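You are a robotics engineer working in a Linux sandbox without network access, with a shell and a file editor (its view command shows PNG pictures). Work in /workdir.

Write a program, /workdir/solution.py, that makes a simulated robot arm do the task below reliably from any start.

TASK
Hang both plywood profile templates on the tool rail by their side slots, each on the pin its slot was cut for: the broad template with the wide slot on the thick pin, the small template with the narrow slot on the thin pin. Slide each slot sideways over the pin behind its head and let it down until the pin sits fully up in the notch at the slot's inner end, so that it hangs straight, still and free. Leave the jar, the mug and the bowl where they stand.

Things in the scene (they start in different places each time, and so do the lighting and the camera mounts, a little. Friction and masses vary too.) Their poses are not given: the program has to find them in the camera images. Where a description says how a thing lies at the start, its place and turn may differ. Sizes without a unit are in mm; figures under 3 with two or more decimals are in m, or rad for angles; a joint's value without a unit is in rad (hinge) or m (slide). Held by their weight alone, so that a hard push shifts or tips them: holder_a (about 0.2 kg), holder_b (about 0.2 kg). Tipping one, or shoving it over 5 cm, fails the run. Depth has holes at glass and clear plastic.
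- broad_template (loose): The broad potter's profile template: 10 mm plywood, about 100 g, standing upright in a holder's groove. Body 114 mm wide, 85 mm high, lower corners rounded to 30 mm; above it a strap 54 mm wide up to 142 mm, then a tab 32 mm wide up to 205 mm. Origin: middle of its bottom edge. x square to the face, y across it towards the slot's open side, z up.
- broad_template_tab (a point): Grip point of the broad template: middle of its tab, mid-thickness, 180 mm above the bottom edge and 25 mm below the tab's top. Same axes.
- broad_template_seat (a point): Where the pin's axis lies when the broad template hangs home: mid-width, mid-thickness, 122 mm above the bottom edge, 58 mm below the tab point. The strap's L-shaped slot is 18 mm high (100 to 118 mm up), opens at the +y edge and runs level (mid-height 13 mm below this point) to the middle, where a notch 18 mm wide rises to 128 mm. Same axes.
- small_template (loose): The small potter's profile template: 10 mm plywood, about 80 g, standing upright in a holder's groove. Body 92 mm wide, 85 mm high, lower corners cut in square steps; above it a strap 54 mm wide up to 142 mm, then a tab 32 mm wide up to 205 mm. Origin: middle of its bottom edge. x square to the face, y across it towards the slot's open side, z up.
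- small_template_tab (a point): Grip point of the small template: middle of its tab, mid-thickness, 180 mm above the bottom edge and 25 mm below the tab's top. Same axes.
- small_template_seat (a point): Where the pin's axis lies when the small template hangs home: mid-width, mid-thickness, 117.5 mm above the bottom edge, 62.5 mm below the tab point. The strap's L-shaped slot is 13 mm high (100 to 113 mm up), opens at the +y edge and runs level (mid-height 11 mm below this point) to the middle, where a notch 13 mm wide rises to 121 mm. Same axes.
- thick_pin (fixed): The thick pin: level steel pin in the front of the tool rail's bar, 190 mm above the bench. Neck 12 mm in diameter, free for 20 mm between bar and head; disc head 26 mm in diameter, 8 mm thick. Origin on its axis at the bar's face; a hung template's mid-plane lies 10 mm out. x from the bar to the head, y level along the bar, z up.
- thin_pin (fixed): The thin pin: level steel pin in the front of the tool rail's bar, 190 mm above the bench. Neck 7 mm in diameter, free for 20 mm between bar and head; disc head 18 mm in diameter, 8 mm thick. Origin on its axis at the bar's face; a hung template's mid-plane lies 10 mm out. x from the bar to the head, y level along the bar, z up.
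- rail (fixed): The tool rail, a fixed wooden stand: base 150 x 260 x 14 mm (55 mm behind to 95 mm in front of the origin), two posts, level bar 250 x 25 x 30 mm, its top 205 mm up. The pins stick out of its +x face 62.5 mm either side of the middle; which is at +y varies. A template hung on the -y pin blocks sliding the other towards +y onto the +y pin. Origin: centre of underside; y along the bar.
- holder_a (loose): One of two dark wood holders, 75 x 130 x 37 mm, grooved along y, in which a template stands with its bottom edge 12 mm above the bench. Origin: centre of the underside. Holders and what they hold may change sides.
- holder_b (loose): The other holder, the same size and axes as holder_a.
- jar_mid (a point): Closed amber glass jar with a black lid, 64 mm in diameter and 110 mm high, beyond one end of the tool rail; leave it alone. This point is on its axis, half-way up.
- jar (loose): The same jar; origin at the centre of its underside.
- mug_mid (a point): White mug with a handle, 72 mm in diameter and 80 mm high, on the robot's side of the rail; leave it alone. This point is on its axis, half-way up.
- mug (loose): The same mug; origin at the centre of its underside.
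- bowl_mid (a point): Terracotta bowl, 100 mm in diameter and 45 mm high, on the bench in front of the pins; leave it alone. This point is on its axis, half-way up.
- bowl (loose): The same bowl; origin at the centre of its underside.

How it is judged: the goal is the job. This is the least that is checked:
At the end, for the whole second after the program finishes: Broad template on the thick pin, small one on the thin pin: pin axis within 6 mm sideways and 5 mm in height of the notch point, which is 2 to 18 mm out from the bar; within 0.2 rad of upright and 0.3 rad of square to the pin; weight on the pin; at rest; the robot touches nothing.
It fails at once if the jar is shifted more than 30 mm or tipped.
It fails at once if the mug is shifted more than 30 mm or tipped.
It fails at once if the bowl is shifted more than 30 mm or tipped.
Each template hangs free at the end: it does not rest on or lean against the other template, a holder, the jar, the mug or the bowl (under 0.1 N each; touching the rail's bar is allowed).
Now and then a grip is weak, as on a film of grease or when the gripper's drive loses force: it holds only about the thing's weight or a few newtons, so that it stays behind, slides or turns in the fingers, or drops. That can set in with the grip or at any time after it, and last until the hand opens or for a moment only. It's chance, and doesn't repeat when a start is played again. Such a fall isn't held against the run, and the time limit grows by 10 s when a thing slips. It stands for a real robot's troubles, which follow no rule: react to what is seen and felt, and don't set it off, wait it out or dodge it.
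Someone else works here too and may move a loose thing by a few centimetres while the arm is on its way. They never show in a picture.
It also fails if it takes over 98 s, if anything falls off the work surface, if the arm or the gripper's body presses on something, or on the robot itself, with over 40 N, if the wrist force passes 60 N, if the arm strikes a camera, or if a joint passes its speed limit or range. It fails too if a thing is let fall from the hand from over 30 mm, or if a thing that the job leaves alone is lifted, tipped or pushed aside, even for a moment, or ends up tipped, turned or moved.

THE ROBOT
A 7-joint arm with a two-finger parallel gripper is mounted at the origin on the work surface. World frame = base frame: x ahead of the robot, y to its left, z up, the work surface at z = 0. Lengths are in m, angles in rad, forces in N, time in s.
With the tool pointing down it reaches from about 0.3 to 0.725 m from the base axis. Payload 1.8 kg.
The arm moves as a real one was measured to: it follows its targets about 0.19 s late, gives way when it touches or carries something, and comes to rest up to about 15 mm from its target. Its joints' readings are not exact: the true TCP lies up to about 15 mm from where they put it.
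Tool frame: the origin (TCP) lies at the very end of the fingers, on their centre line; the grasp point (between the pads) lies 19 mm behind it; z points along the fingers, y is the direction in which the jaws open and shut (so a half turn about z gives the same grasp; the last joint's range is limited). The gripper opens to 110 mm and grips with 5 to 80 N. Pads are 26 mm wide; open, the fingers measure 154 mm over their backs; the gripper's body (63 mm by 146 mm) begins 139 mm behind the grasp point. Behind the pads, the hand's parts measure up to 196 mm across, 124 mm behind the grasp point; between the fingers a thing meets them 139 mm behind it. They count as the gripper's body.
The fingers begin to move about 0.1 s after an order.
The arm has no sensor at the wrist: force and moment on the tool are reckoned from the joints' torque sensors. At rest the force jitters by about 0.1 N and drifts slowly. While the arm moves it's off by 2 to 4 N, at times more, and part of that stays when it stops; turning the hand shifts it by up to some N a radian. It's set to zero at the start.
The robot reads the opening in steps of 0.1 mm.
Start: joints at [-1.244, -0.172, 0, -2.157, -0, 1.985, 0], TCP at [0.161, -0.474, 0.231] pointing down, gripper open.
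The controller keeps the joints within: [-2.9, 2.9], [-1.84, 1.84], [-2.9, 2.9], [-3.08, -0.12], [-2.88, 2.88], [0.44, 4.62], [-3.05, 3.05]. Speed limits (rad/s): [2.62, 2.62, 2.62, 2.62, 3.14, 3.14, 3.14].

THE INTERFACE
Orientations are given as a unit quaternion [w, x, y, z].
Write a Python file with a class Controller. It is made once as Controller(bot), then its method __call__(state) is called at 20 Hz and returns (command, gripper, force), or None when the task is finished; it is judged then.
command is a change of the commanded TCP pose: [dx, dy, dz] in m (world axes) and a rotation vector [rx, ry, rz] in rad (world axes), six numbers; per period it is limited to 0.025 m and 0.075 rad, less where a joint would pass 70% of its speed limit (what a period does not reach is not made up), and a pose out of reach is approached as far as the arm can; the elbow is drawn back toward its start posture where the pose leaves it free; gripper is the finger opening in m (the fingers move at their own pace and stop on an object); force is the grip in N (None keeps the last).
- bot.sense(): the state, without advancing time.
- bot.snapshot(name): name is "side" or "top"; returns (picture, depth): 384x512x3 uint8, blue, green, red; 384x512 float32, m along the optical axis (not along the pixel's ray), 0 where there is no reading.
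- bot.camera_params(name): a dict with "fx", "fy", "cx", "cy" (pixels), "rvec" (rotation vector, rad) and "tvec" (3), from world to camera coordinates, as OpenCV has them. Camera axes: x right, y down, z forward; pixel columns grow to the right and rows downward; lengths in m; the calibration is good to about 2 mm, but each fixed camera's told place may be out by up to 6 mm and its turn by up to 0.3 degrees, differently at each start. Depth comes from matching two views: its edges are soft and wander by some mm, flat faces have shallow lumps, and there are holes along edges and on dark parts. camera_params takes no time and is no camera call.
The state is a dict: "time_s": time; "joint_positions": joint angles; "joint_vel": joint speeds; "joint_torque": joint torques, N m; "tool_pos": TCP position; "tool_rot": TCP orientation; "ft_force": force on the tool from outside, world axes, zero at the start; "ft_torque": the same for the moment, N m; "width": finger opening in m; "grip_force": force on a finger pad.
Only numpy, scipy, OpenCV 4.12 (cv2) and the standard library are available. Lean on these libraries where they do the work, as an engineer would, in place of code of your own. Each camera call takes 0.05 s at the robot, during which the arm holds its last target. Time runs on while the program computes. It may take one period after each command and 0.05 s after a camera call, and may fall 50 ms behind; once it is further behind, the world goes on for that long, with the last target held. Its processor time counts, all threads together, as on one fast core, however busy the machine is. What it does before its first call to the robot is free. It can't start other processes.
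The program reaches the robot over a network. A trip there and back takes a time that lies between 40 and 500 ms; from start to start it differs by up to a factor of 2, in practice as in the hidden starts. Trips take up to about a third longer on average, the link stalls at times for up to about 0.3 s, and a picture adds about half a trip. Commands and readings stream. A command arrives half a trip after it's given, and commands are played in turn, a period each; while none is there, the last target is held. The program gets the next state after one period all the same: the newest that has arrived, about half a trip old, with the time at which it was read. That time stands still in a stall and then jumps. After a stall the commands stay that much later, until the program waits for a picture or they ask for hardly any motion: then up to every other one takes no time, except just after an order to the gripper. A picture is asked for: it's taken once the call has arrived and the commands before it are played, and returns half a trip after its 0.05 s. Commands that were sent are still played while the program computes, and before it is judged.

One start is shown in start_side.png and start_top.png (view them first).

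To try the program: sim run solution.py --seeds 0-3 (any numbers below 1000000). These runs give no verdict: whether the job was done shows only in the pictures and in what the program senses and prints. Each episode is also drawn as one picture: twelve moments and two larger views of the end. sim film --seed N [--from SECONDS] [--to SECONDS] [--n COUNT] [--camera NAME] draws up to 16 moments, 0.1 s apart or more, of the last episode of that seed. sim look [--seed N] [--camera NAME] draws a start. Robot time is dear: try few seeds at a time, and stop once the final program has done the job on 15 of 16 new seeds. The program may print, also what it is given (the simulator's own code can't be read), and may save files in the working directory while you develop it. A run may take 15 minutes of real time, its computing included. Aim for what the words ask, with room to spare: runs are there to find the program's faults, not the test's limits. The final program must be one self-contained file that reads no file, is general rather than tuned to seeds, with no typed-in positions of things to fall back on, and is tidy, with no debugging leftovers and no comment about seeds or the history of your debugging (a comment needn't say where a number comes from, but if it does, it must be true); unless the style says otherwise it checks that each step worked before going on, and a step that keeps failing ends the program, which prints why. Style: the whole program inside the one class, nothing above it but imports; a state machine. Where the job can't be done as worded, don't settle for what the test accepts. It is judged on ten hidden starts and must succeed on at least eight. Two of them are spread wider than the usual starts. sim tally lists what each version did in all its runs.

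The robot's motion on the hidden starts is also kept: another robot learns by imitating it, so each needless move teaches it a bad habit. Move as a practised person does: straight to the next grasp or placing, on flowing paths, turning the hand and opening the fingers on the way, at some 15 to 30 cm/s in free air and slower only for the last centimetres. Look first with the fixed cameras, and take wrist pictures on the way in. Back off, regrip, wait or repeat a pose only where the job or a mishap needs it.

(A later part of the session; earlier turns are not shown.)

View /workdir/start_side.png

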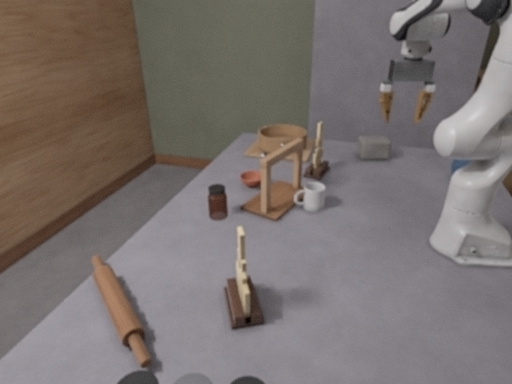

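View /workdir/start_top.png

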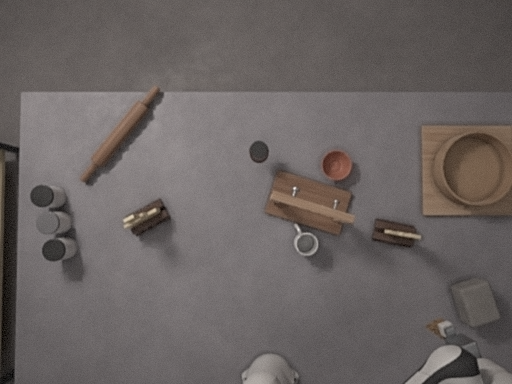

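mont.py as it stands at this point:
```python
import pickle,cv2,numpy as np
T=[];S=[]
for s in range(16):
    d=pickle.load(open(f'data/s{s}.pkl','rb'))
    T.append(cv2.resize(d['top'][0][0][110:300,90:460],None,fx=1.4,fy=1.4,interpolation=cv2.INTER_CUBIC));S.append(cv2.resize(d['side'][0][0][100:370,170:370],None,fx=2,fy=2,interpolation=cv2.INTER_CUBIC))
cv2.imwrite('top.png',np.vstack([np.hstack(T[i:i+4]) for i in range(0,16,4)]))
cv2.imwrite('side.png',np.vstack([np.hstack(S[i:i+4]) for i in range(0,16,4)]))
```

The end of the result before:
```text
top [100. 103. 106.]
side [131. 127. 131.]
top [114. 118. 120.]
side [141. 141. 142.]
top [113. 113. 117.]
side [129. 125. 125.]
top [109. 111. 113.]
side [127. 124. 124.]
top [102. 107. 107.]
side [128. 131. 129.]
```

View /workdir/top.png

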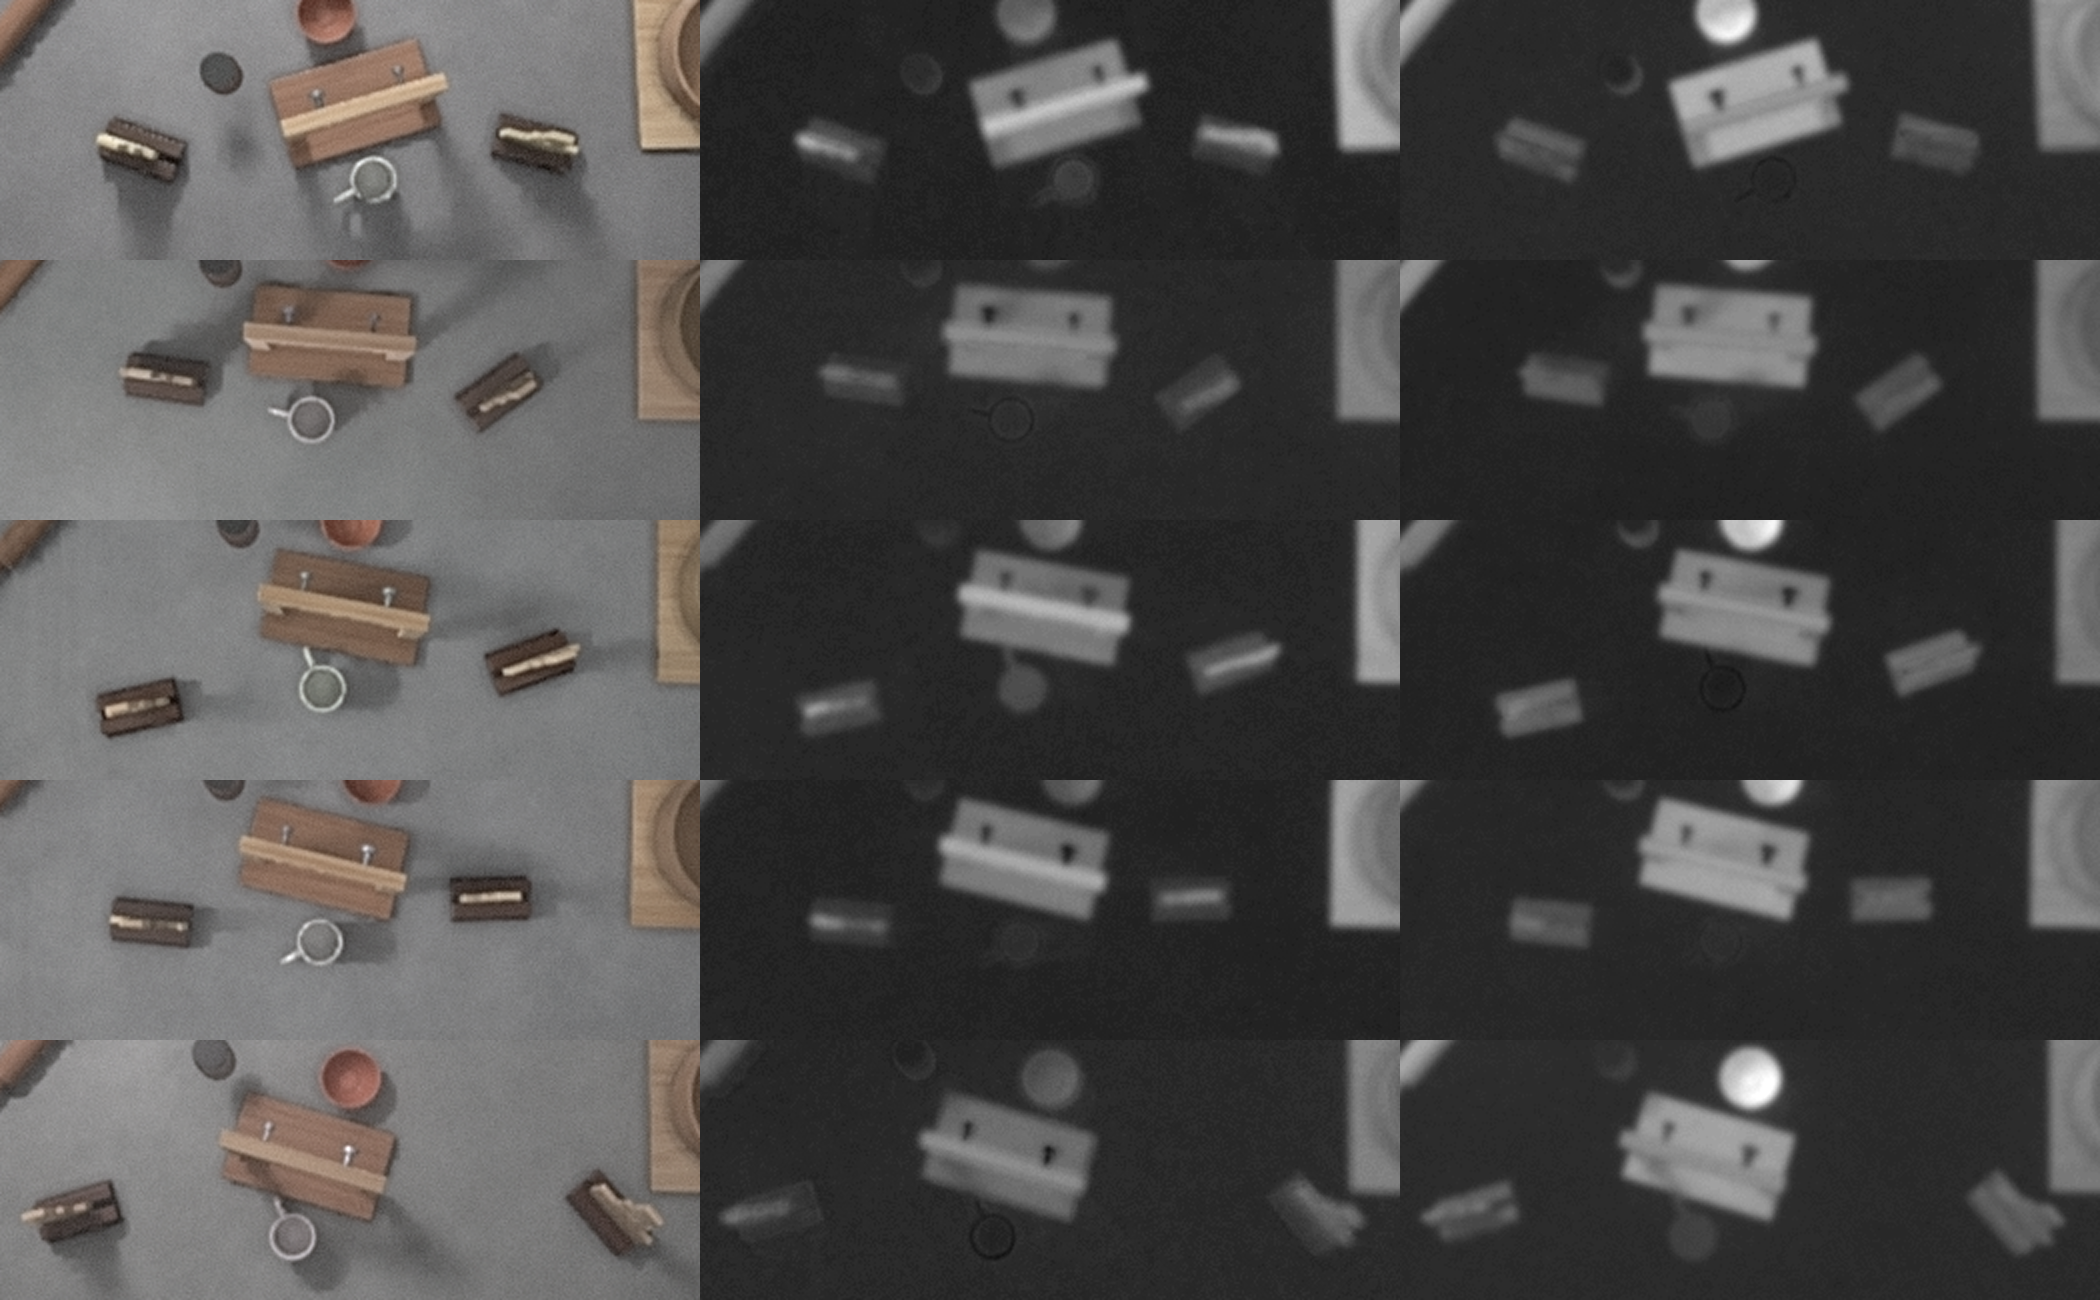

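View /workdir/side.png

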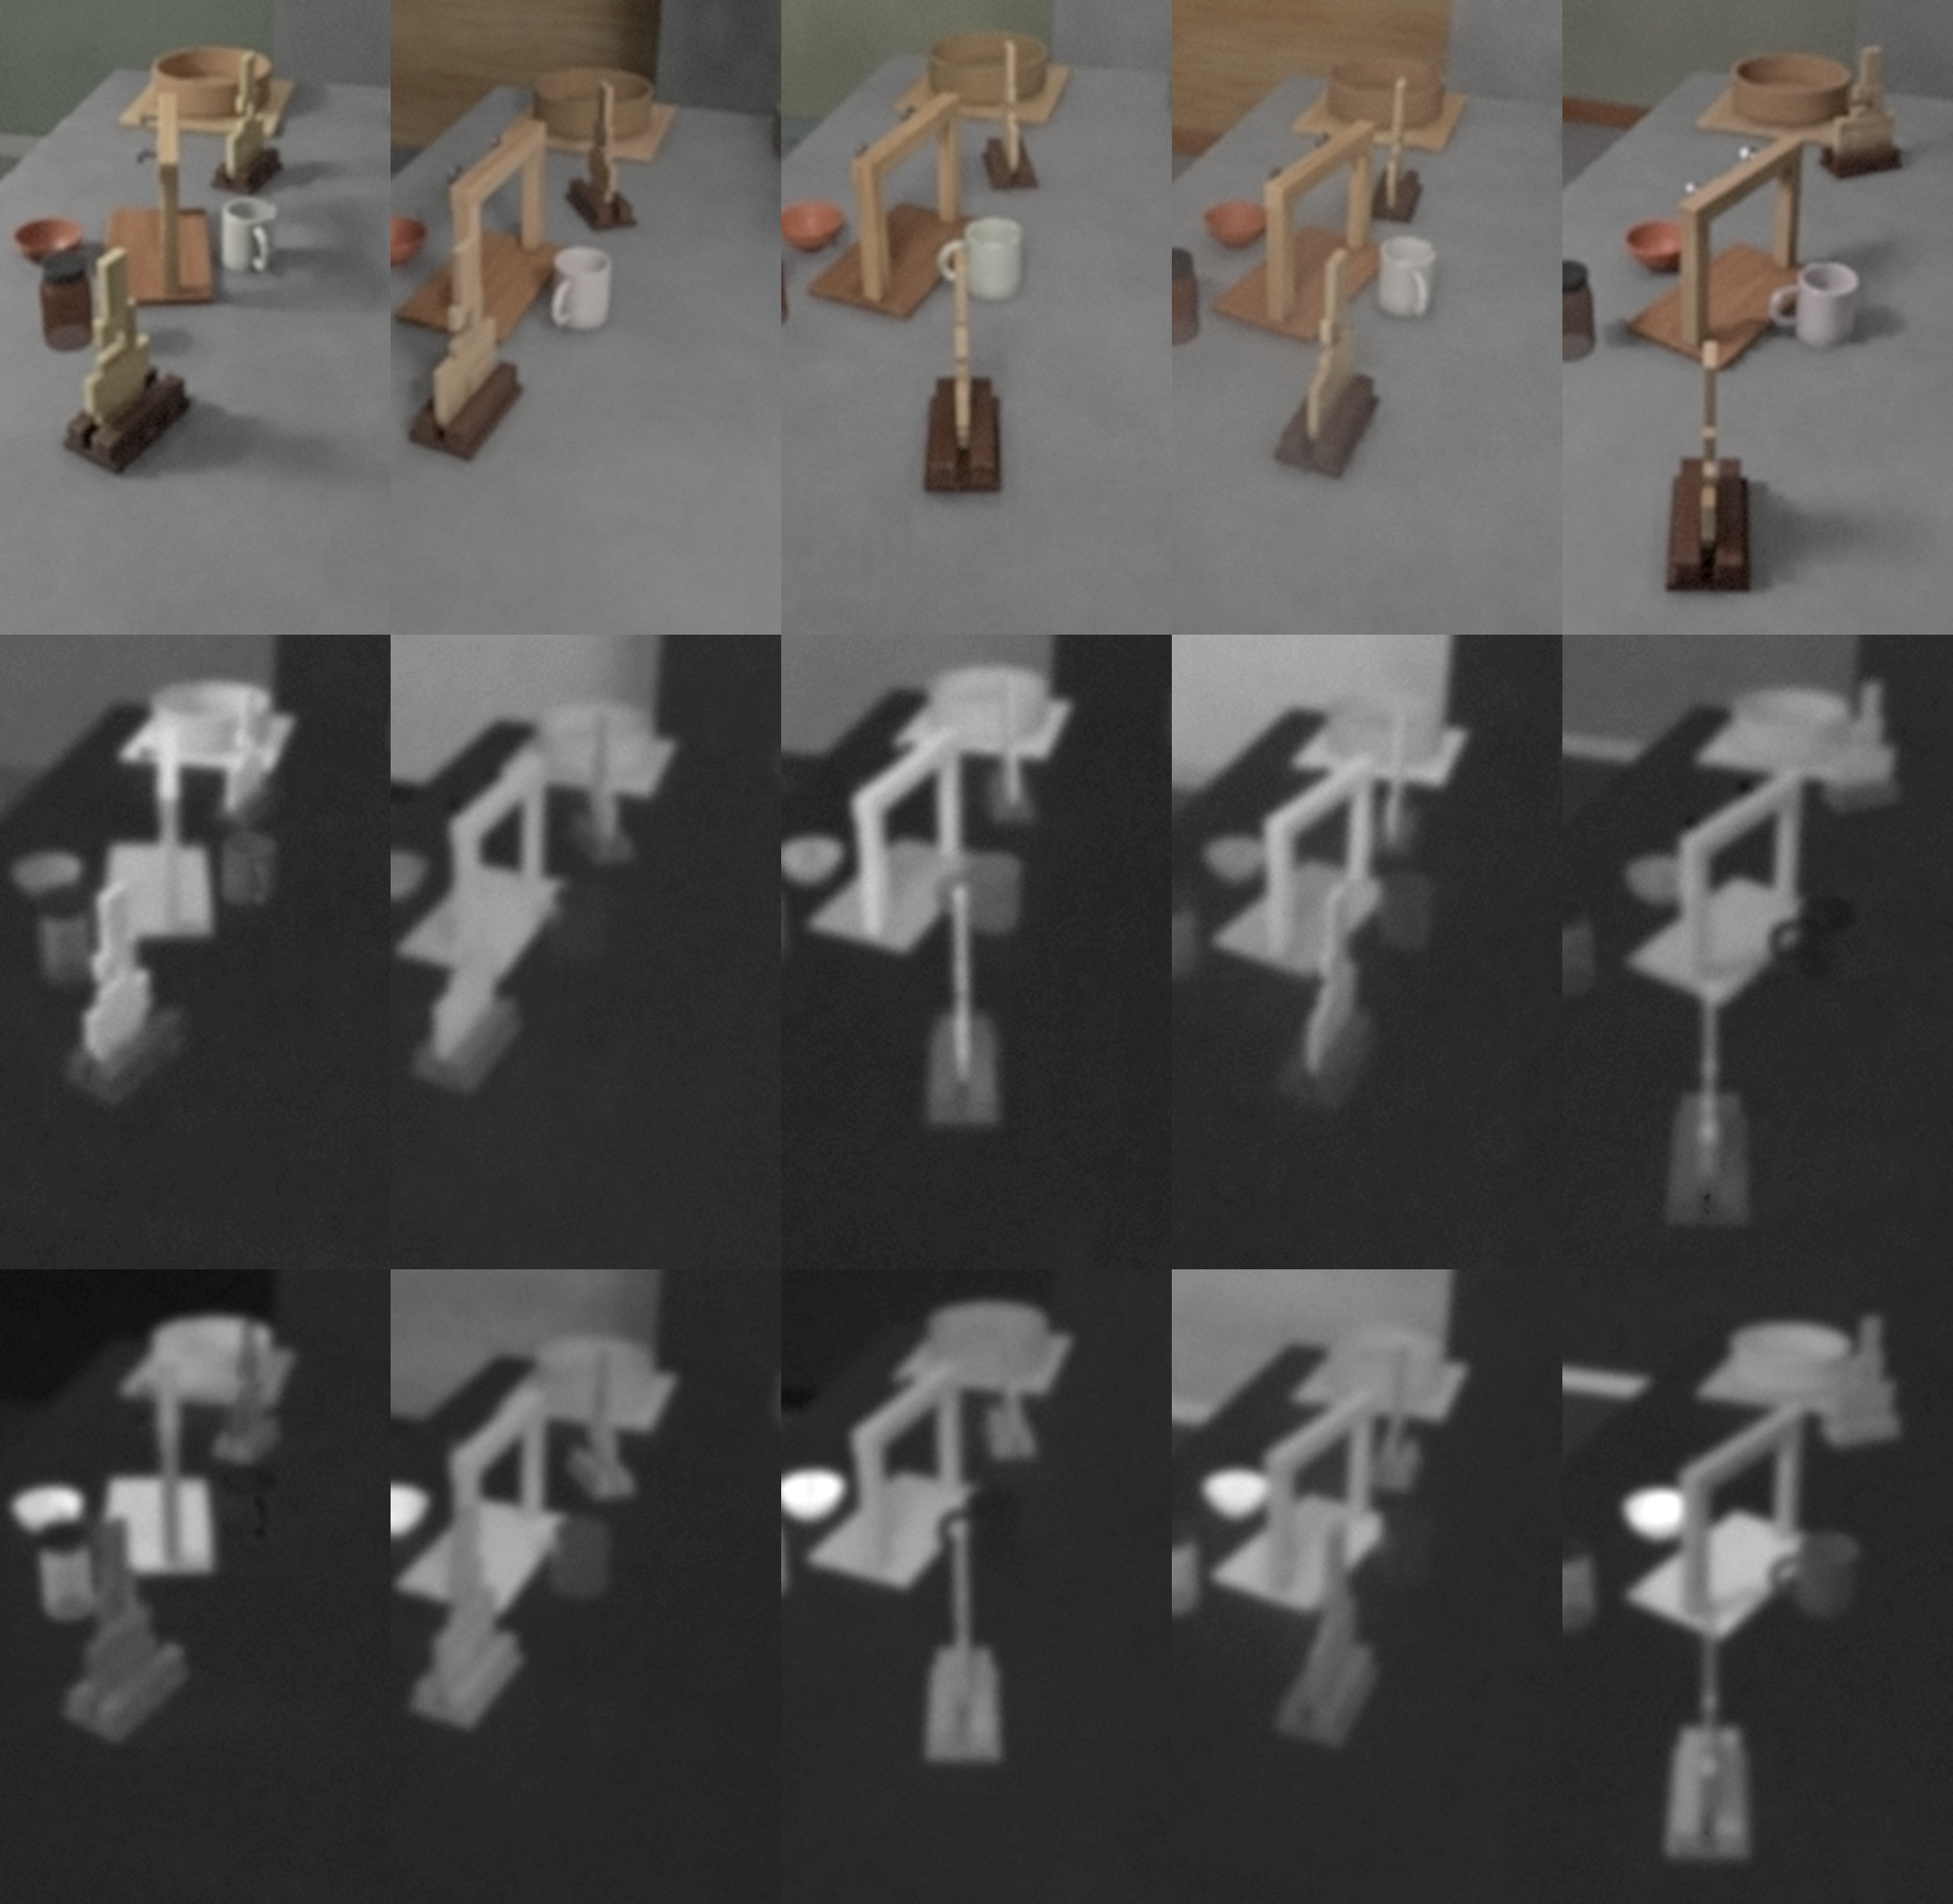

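```bash
cd /workdir; cat > vis.py <<'E'
import cv2, numpy as np
from scipy.spatial.transform import Rotation as Rot
from scipy.optimize import minimize
from scipy.ndimage import map_coordinates
def boxes(*b): return np.array(b,float).reshape(-1,3,2)/1000
RAIL=boxes([-55,95,-130,130,0,14],[-25,0,-125,125,175,205],[-25,0,-125,-95,14,175],[-25,0,95,125,14,175])
HOLD=boxes([-37.5,37.5,-65,65,0,12],[-27,-6,-65,65,12,37],[6,27,-65,65,12,37])
def plate(w,s,top):
    h=w/2
    return boxes([-5,5,-h,h,30,85],[-5,5,-h+15,h-15,0,30],[-5,5,-27,27,85,100],[-5,5,-27,-s/2,100,top],[-5,5,s/2,27,100+s,top],[-5,5,-27,27,top,142],[-5,5,-16,16,142,205])
PL={'broad':plate(114,18,128),'small':plate(92,13,121)}
def inside(p,B): return ((p[:,None]>B[:,:,0])&(p[:,None]<B[:,:,1])).all(2).any(1)
def edges(B,step=.004):
    P=[];D=[]
    for b in B:
        for a in range(3):
            i,j=(a+1)%3,(a+2)%3
            n=max(1,round((b[a,1]-b[a,0])/step))
            t=b[a,0]+(np.arange(n)+.5)/n*(b[a,1]-b[a,0])
            for u in b[i]:
                for v in b[j]:
                    p=np.zeros((n,3));p[:,a]=t;p[:,i]=u;p[:,j]=v
                    E=np.eye(3)*1e-4
                    c=sum(inside(p+s*E[i]+r*E[j],B).astype(int) for s in(-1,1) for r in(-1,1))
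                    p=p[c%2==1];P.append(p);D.append(np.tile(np.eye(3)[a],(len(p),1)))
    return np.vstack(P),np.vstack(D)
def hidden(p,eye,B):
    d=eye-p
    t=(B[None]+np.array([2e-4,-2e-4])-p[:,None,:,None])/(d[:,None,:,None]+1e-12)
    lo=t.min(3).max(2);hi=t.max(3).min(2)
    return ((hi>lo)&(hi>0)).any(1)
class View:
    def __init__(s,im,dep,c):
        s.R=Rot.from_rotvec(c['rvec']).as_matrix();s.eye=-s.R.T@c['tvec'];s.f=np.array([c['fx'],c['fy']]);s.c=np.array([c['cx'],c['cy']])
        s.dep=dep;s.raw=im
        v,u=np.mgrid[:384,:512]
        s.rays=np.dstack([(u-s.c[0])/s.f[0],(v-s.c[1])/s.f[1],np.ones_like(dep)])@s.R
        s.P=s.eye+s.rays*dep[...,None]
        m=(np.abs(s.P[...,2])<.01)&(dep>0)
        s.im=im.astype(np.float32)/np.median(im[m][::7],0).astype(np.float32)
        B,G,R=cv2.split(s.im)
        F=cv2.GaussianBlur(np.dstack([.114*B+.587*G+.299*R,2*(G-B),2*(R-G)]),(0,0),.5)
        gx=cv2.Sobel(F,-1,1,0,ksize=3)/8;gy=cv2.Sobel(F,-1,0,1,ksize=3)/8
        s.T=np.dstack([(gx*gx).sum(2),2*(gx*gy).sum(2),(gy*gy).sum(2)])
    def proj(s,p):
        q=(p-s.eye)@s.R.T
        return q[...,:2]/q[...,2:]*s.f+s.c
    def strength(s,uv,n):
        sh=uv.shape[:-1]
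        T=cv2.remap(s.T,uv.reshape(-1,sh[-1],2).astype(np.float32),None,cv2.INTER_CUBIC).reshape(*sh,3)
        g=np.sqrt(np.maximum(T[...,0]*n[...,0]**2+T[...,1]*n[...,0]*n[...,1]+T[...,2]*n[...,1]**2,0))
        return g/(g+.1)
def pose(x,y,yaw,z=0):
    return Rot.from_rotvec([0,0,yaw]).as_matrix(),np.array([x,y,z])
def prep(v,B,R,t,occ=None):
    P,D=edges(B);eye=(v.eye-t)@R
    k=~hidden(P,eye,B if occ is None else np.vstack([B,occ]));P=P[k];D=D[k]
    W=P@R.T+t;d=(v.proj(W+1e-3*D@R.T)-v.proj(W));L=np.linalg.norm(d,axis=1)
    return P,np.c_[-d[:,1],d[:,0]]/L[:,None],L*4
def fit(v,B,x0,span,z=0):
    x=np.array(x0,float)
    P,n,w=prep(v,B,*pose(*x,z))
    def sc(X):
        c,s_=np.cos(X[:,2:3]),np.sin(X[:,2:3])
        W=np.stack([c*P[:,0]-s_*P[:,1]+X[:,:1],s_*P[:,0]+c*P[:,1]+X[:,1:2],P[:,2]+z+0*c],-1)
        return v.strength(v.proj(W),n)@w/w.sum()
    g=np.stack(np.meshgrid(*[np.linspace(-1,1,7)]*3),-1).reshape(-1,3)
    span=np.array(span,float)
    for _ in range(4):
        X=x+g*span;S=sc(X);x=X[S.argmax()];span/=3
    return x,S.max()
def draw(v,items,c,h=45,f=6):
    u=v.proj(np.array(c)).astype(int);u=np.clip(u,h,[512-h,384-h])
    im=cv2.resize(v.raw[u[1]-h:u[1]+h,u[0]-h:u[0]+h],None,fx=f,fy=f,interpolation=cv2.INTER_CUBIC)
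    for B,R,t in items:
        P=prep(v,B,R,t)[0]
        for p in (v.proj(P@R.T+t)-u+h+.5)*f-.5: cv2.circle(im,tuple(int(round(a)) for a in p),1,(0,255,0),-1)
    return im
def both(k): return np.vstack([HOLD,PL[k]+np.array([0,0,.012])[:,None]])
def find(v):
    P=v.P;z=P[...,2];ok=v.dep>0
    m=(ok&(z>.17)&(z<.23)).astype(np.uint8)
    n,lab,st,_=cv2.connectedComponentsWithStats(m)
    best=None
    def rect(p):
        c,(a,b),ang=cv2.minAreaRect(p.astype(np.float32));ang=np.radians(ang)
        if a>b:a,b,ang=b,a,ang+np.pi/2
        return np.array(c),a,b,(ang+np.pi/2)%np.pi-np.pi/2
    for i in range(1,n):
        if st[i,4]<200: continue
        p=P[lab==i][:,:2];c=p.mean(0);w,e=np.linalg.eigh(np.cov(p.T));L=np.sqrt(12*w)
        err=abs(L[1]-.25)+abs(L[0]-.025)
        if best is None or err<best[0]: best=err,c,np.arctan(e[1,0]/e[0,0])
    _,c,a=best
    rail=fit(v,RAIL,[c[0]+.012*np.cos(a),c[1]+.012*np.sin(a),a],[.009,.012,.06])
    B,G,R=cv2.split(cv2.GaussianBlur(v.im,(0,0),1))
    m=((R-B>.04)&(G<.72)&((~ok)|((z>.012)&(z<.22)))).astype(np.uint8)
    m=cv2.morphologyEx(cv2.morphologyEx(m,cv2.MORPH_OPEN,np.ones((2,2))),cv2.MORPH_CLOSE,cv2.getStructuringElement(cv2.MORPH_ELLIPSE,(11,11)))
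    n,lab,st,_=cv2.connectedComponentsWithStats(m);C=[]
    for i in range(1,n):
        if st[i,4]<300: continue
        r=v.rays[lab==i];p=v.eye+r*((.025-v.eye[2])/r[:,2:])
        c,a,b,ang=rect(p[:,:2]);C.append((abs(a-.075)+abs(b-.135),c,ang))
    C.sort(key=lambda c:c[0]);print([round(c[0],3) for c in C[:4]],end=' ')
    H=[]
    for e,c,a in C[:2]:
        H.append({k:fit(v,both(k),[*c,a],[.009,.012,.12]) for k in PL})
    return rail,H
if __name__=='__main__':
  import pickle,time
  out=[]
  for s in range(16):
    d=pickle.load(open(f'data/s{s}.pkl','rb'));t=time.time()
    v=View(*d['top'][0],d['top_cam']);sv=View(*d['side'][0],d['side_cam'])
    rail,H=find(v);H.sort(key=lambda h:h['broad'][0][1])
    print(s,rail[0].round(3),round(rail[1],2),[(h['broad'][0].round(3),round(h['broad'][1]-h['small'][1],3)) for h in H],round(time.time()-t,2))
    row=[]
    for w in(v,sv):
      row.append(draw(w,[(RAIL,*pose(*rail[0]))],[*rail[0][:2],.1],60,3))
      for h in H:
        k=max(h,key=lambda k:h[k][1]);row.append(draw(w,[(both(k),*pose(*h[k][0]))],[*h[k][0][:2],.08],*((30,6) if w is v else(60,3))))
    out.append(np.hstack(row))
  cv2.imwrite('top.png',np.vstack(out[:5]));cv2.imwrite('side.png',np.vstack(out[5:10]))
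E
python3 vis.py
```

View /workdir/top.png

```text
[0.002, 0.007, 0.125, 0.281] 0 [ 0.604 -0.026  0.266] 0.46 [(array([ 0.537, -0.315, -0.283]), np.float64(0.007)), (array([ 0.541,  0.33 , -0.35 ]), np.float64(0.003))] 0.62
[0.003, 0.006, 0.029, 0.051] 1 [ 0.533  0.071 -0.291] 0.47 [(array([ 0.467, -0.405, -0.036]), np.float64(-0.006)), (array([0.383, 0.376, 0.183]), np.float64(-0.006))] 0.5
[0.001, 0.008, 0.298] 2 [ 0.584 -0.031 -0.25 ] 0.5 [(array([ 0.524, -0.336, -0.085]), np.float64(-0.013)), (array([ 0.467,  0.406, -0.004]), np.float64(0.003))] 0.55
[0.004, 0.009, 0.06, 0.126] 3 [0.54  0.011 0.045] 0.55 [(array([ 0.481, -0.285,  0.57 ]), np.float64(-0.015)), (array([0.501, 0.365, 0.521]), np.float64(-0.002))] 0.5
[0.004, 0.004, 0.049, 0.203] 4 [ 0.63  -0.11  -0.249] 0.43 [(array([ 0.409, -0.378, -0.694]), np.float64(-0.001)), (array([0.519, 0.252, 0.287]), np.float64(0.008))] 0.49
[0.007, 0.017, 0.2, 0.297] 5 [ 0.64  -0.044 -0.134] 0.46 [(array([ 0.558, -0.333,  0.239]), np.float64(-0.0)), (array([0.511, 0.264, 0.077]), np.float64(0.007))] 0.48
[0.002, 0.011, 0.047, 0.204] 6 [ 0.652  0.002 -0.071] 0.47 [(array([ 0.572, -0.28 ,  0.624]), np.float64(-0.013)), (array([ 0.586,  0.272, -0.125]), np.float64(0.001))] 0.53
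[0.011, 0.013, 0.213, 0.233] 7 [ 0.63   0.008 -0.16 ] 0.44 [(array([ 0.558, -0.302,  0.369]), np.float64(-0.002)), (array([0.463, 0.337, 0.248]), np.float64(-0.012))] 0.47
[0.007, 0.013, 0.051, 0.062] 8 [0.514 0.042 0.171] 0.52 [(array([ 0.433, -0.456, -0.052]), np.float64(-0.001)), (array([0.352, 0.403, 0.431]), np.float64(-0.006))] 0.44
[0.001, 0.018, 0.033, 0.159] 9 [0.623 0.056 0.171] 0.39 [(array([ 0.52 , -0.272,  0.269]), np.float64(0.008)), (array([0.36 , 0.327, 0.013]), np.float64(-0.003))] 0.57
[0.005, 0.009, 0.06, 0.214] 10 [ 0.619  0.014 -0.214] 0.43 [(array([ 0.568, -0.265,  0.062]), np.float64(-0.009)), (array([ 0.515,  0.299, -0.081]), np.float64(-0.002))] 0.59
[0.004, 0.009, 0.192, 0.285] 11 [ 0.525  0.035 -0.287] 0.5 [(array([ 0.44 , -0.328, -0.08 ]), np.float64(-0.006)), (array([ 0.501,  0.299, -0.163]), np.float64(-0.012))] 0.52
[0.004, 0.007, 0.24, 0.297] 12 [ 0.631 -0.067 -0.179] 0.4 [(array([ 0.573, -0.382, -0.14 ]), np.float64(0.005)), (array([ 0.563,  0.227, -0.503]), np.float64(-0.001))] 0.57
[0.004, 0.006, 0.051, 0.27] 13 [ 0.53  -0.073 -0.14 ] 0.47 [(array([ 0.471, -0.362,  0.198]), np.float64(-0.014)), (array([0.481, 0.361, 0.39 ]), np.float64(0.008))] 0.51
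[0.006, 0.02, 0.044, 0.304] 14 [0.613 0.041 0.216] 0.39 [(array([ 0.384, -0.423, -0.032]), np.float64(0.006)), (array([0.462, 0.289, 0.469]), np.float64(-0.01))] 0.64
[0.007, 0.013, 0.199, 0.269] 15 [ 0.574  0.068 -0.277] 0.41 [(array([ 0.492, -0.435, -0.871]), np.float64(0.018)), (array([0.479, 0.448, 0.307]), np.float64(-0.007))] 0.58
```

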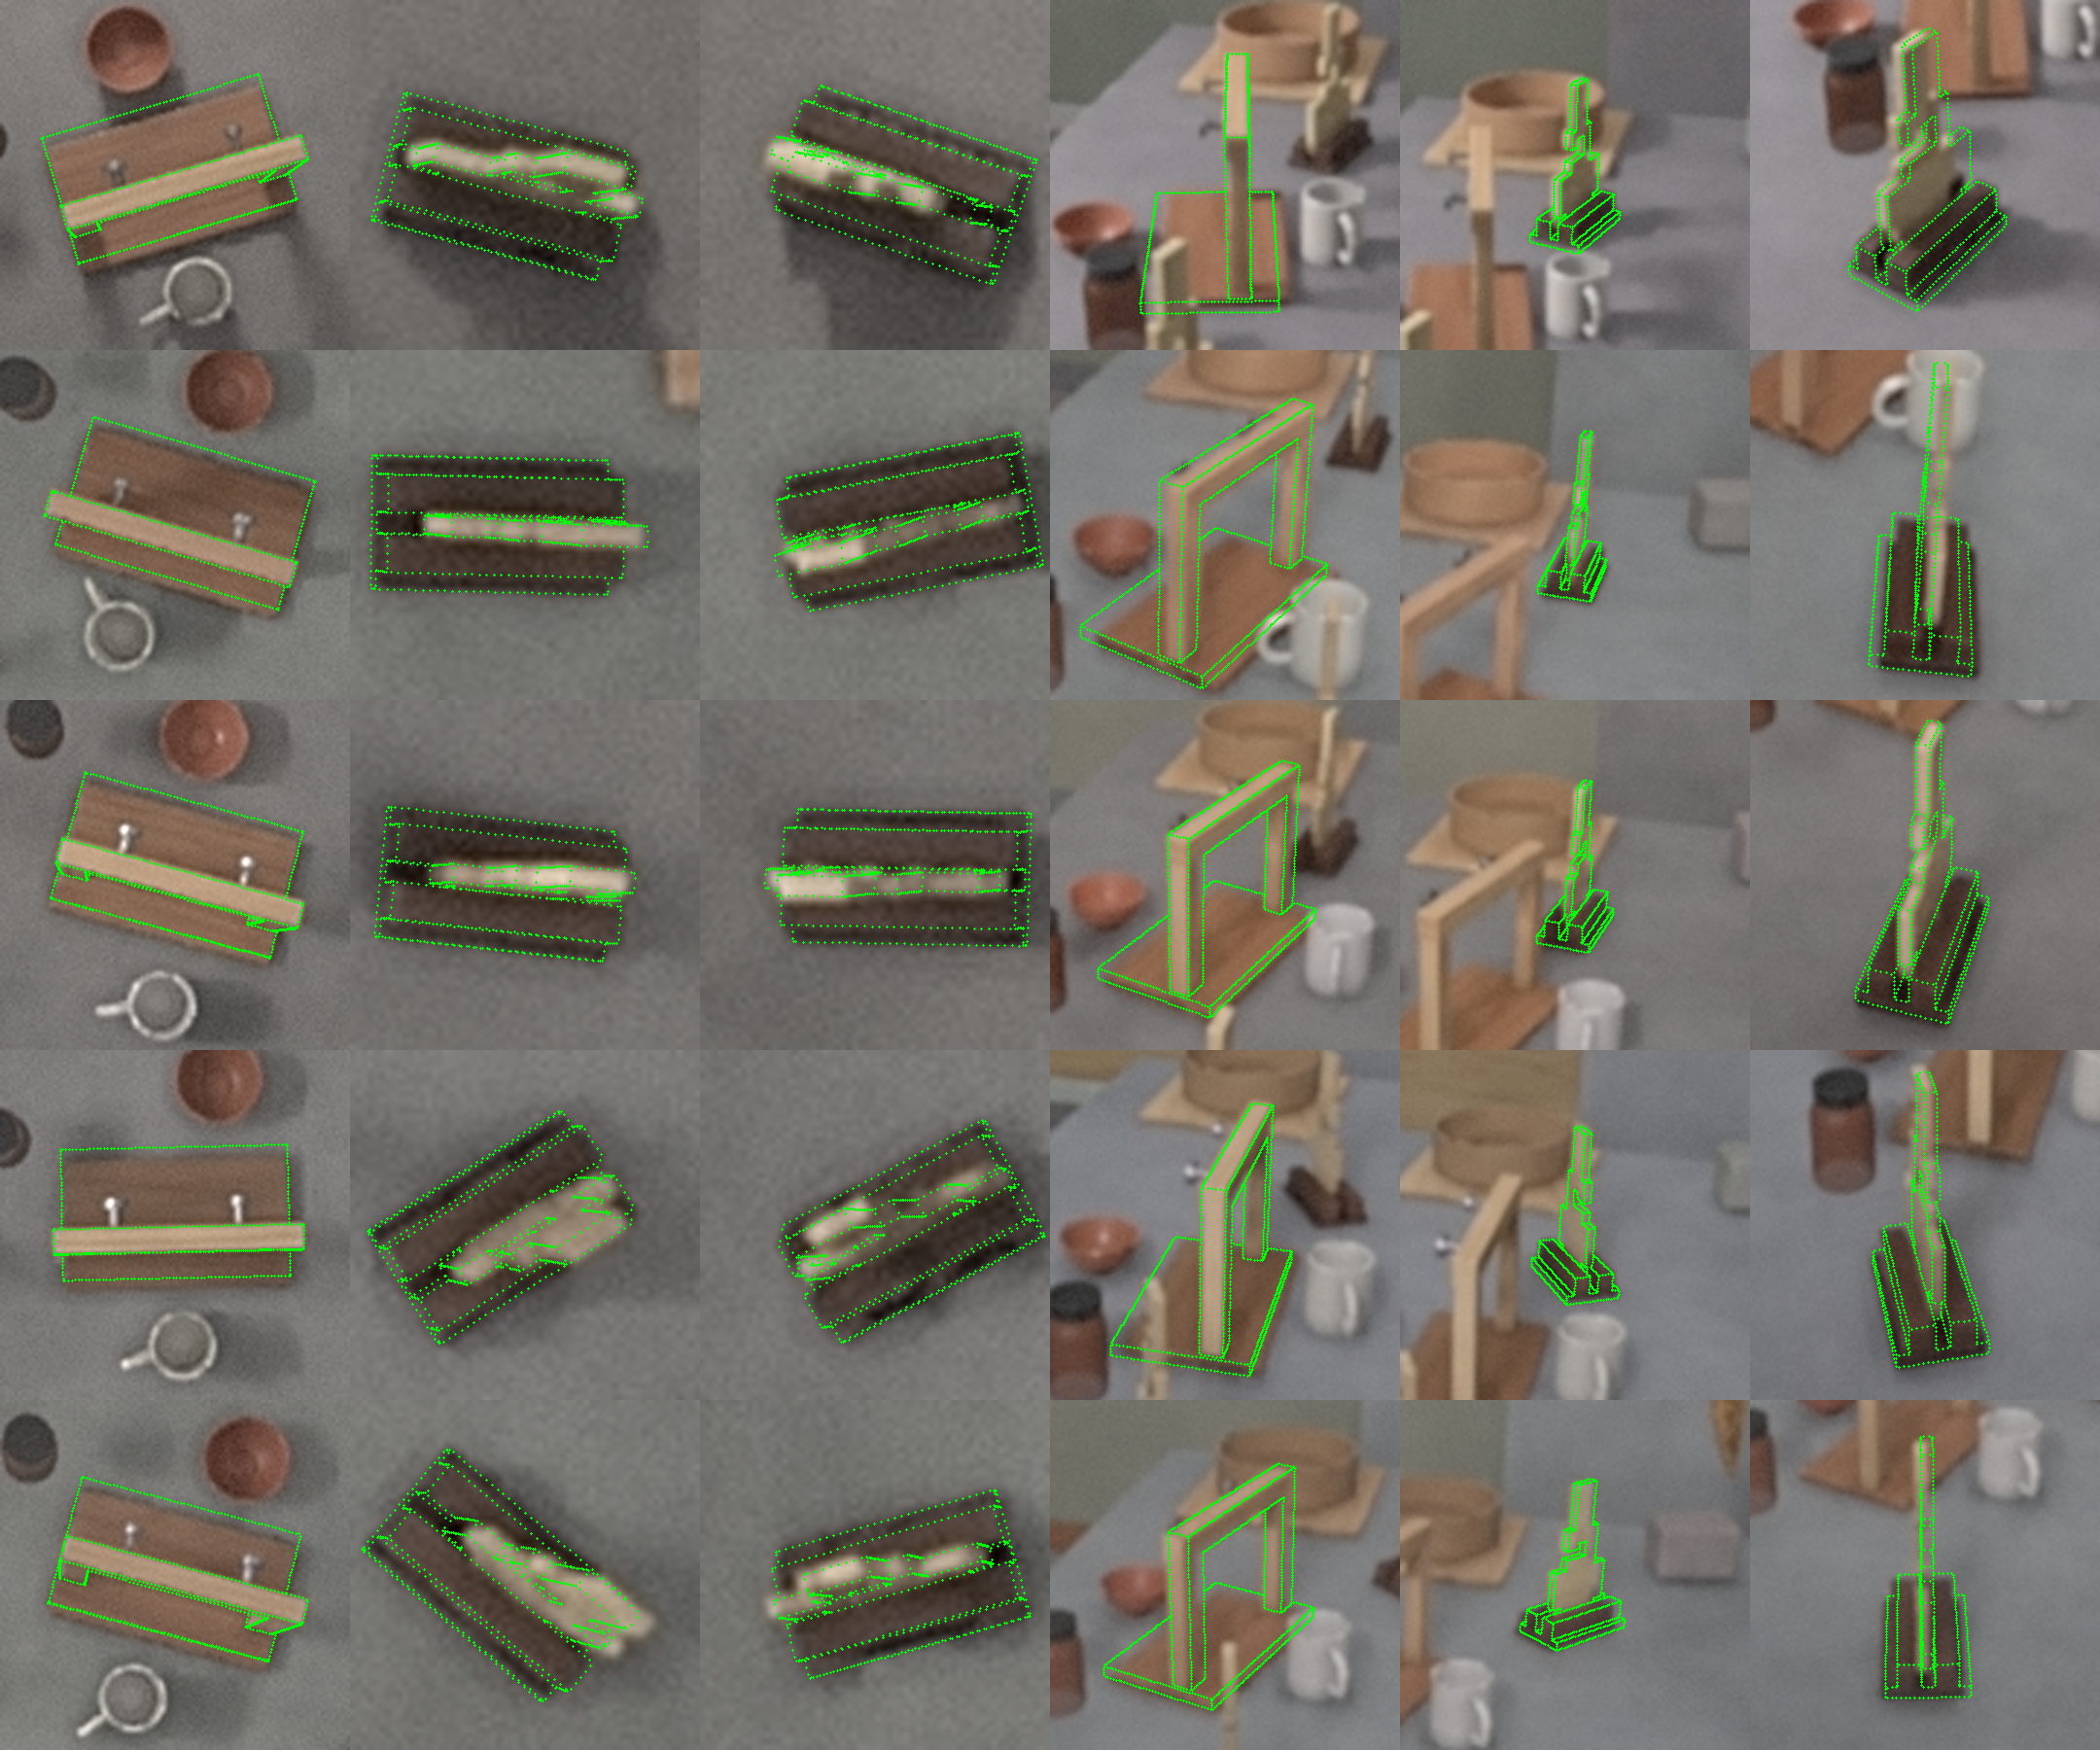

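```bash
cd /workdir; sed -i 's/\[-25,0,-125,125,175,205\],\[-25,0,-125,-95,14,175\],\[-25,0,95,125,14,175\]/[-12.5,12.5,-125,125,175,205],[-12.5,12.5,-125,-95,14,175],[-12.5,12.5,95,125,14,175]/; s/c\[0\]+.012\*np.cos(a),c\[1\]+.012\*np.sin(a)/c[0],c[1]/' vis.py
(sed '/^if __name__/,$d' vis.py; cat <<'E'
import pickle
class Controller:
    def __init__(s,bot):
        s.bot=bot;s.g=s.run();s.log=[];s.pics=[];s.w=.11;s.f=50;s.tag=''
    def __call__(s,st):
        s.st=st
        if not s.log:
            s.p=st['tool_pos'].copy();s.R=Rot.from_quat(np.roll(st['tool_rot'],-1))
        try: p,R=next(s.g)
        except StopIteration:
            pickle.dump((s.log,s.pics),open('/workdir/exp.pkl','wb'));return None
        c=np.r_[p-s.p,(R*s.R.inv()).as_rotvec()];s.p=p;s.R=R
        s.log.append(dict(st,cp=p,cr=R.as_quat(),tag=s.tag))
        return c,s.w,s.f
    def snap(s):
        o={n:(*s.bot.snapshot(n),s.bot.camera_params(n)) for n in('top','side')}
        s.pics.append((s.tag,o,s.bot.sense()));return o
    def move(s,p,yaw,T,wait=0,tag=''):
        s.tag=tag
        R=Rot.from_rotvec([0,0,yaw])*Rot.from_matrix([[0,-1,0],[-1,0,0],[0,0,-1]])
        p0,R0=s.p,s.R;rv=(R*R0.inv()).as_rotvec();n=int(T*20)
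        for i in range(1,n+1):
            u=i/n;u=u*u*(3-2*u)
            yield p0+(np.array(p)-p0)*u,Rot.from_rotvec(rv*u)*R0
        for i in range(int(wait*20)): yield s.p,s.R
    def run(s):
        yield s.p,s.R
        v=View(*s.snap()['top']);rail,H=find(v);H.sort(key=lambda h:h['broad'][0][1])
        x,y,a=H[0]['broad'][0];s.w=.06
        yield from s.move([x,y,.25],a,2,1.5,'hover');s.snap()
        d=np.array([x,y,.25])-s.st['tool_pos'];print(d)
        yield from s.move([x+d[0],y+d[1],.173+d[2]],a,1,1,'down');s.snap()
        s.w=0
        yield from s.move(s.p,a,.1,1.5,'close');s.snap()
        yield from s.move(s.p+[0,0,.08],a,1,1,'lift');s.snap()
        R,t=pose(*rail[0]);a=rail[0][2]
        yield from s.move(t+R@[.08,-.2,.255],a,1.5,0,'carry')
        yield from s.move(t+R@[.06,.0,.242],a,1.5,1.5,'pre');s.snap()
        p=s.p.copy()
        for i in range(10): yield from s.move(s.p+[0,0,.002],a,.1,.4,'zup')
        for i in range(10): yield from s.move(s.p-[0,0,.002],a,.1,.4,'zdown')
        s.tag='touch';f0=s.st['ft_force']
        for i in range(80):
            yield s.p-R[:,0]*.001,s.R
            if (s.st['ft_force']-f0)@R[:,0]>9: break
        yield from s.move(s.p,a,.1,1,'hold');s.snap()
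        s.tag='back'
        for i in range(35): yield s.p+R[:,0]*.001,s.R
        yield from s.move(s.p,a,.1,.6,'hold');s.snap()
        s.pics.append(('rail',rail,H))
E
) > exp.py; sim run exp.py --seeds 0; python3 -c "import matplotlib; print(matplotlib.__version__)"; ls pics
```

```text
seed 0: ran (36.33 s, 0.5 s of it while the program computed)
  peaks (forces smoothed over 0.04 s; joint_speed as a share of its limit): {'wrist_N': 10.62, 'joint_speed': 0.23}
  printed:
    [0.002, 0.007, 0.05, 0.099] [-0.00022405 -0.00347532  0.00381026]
seed 0 drawn, picture: /workdir/pics/film_17_0.png
1 run
film_17_0.png
look_1.png
Traceback (most recent call last):
  File "<string>", line 1, in <module>
    import matplotlib; print(matplotlib.__version__)
    ^^^^^^^^^^^^^^^^^
ModuleNotFoundError: No module named 'matplotlib'
```

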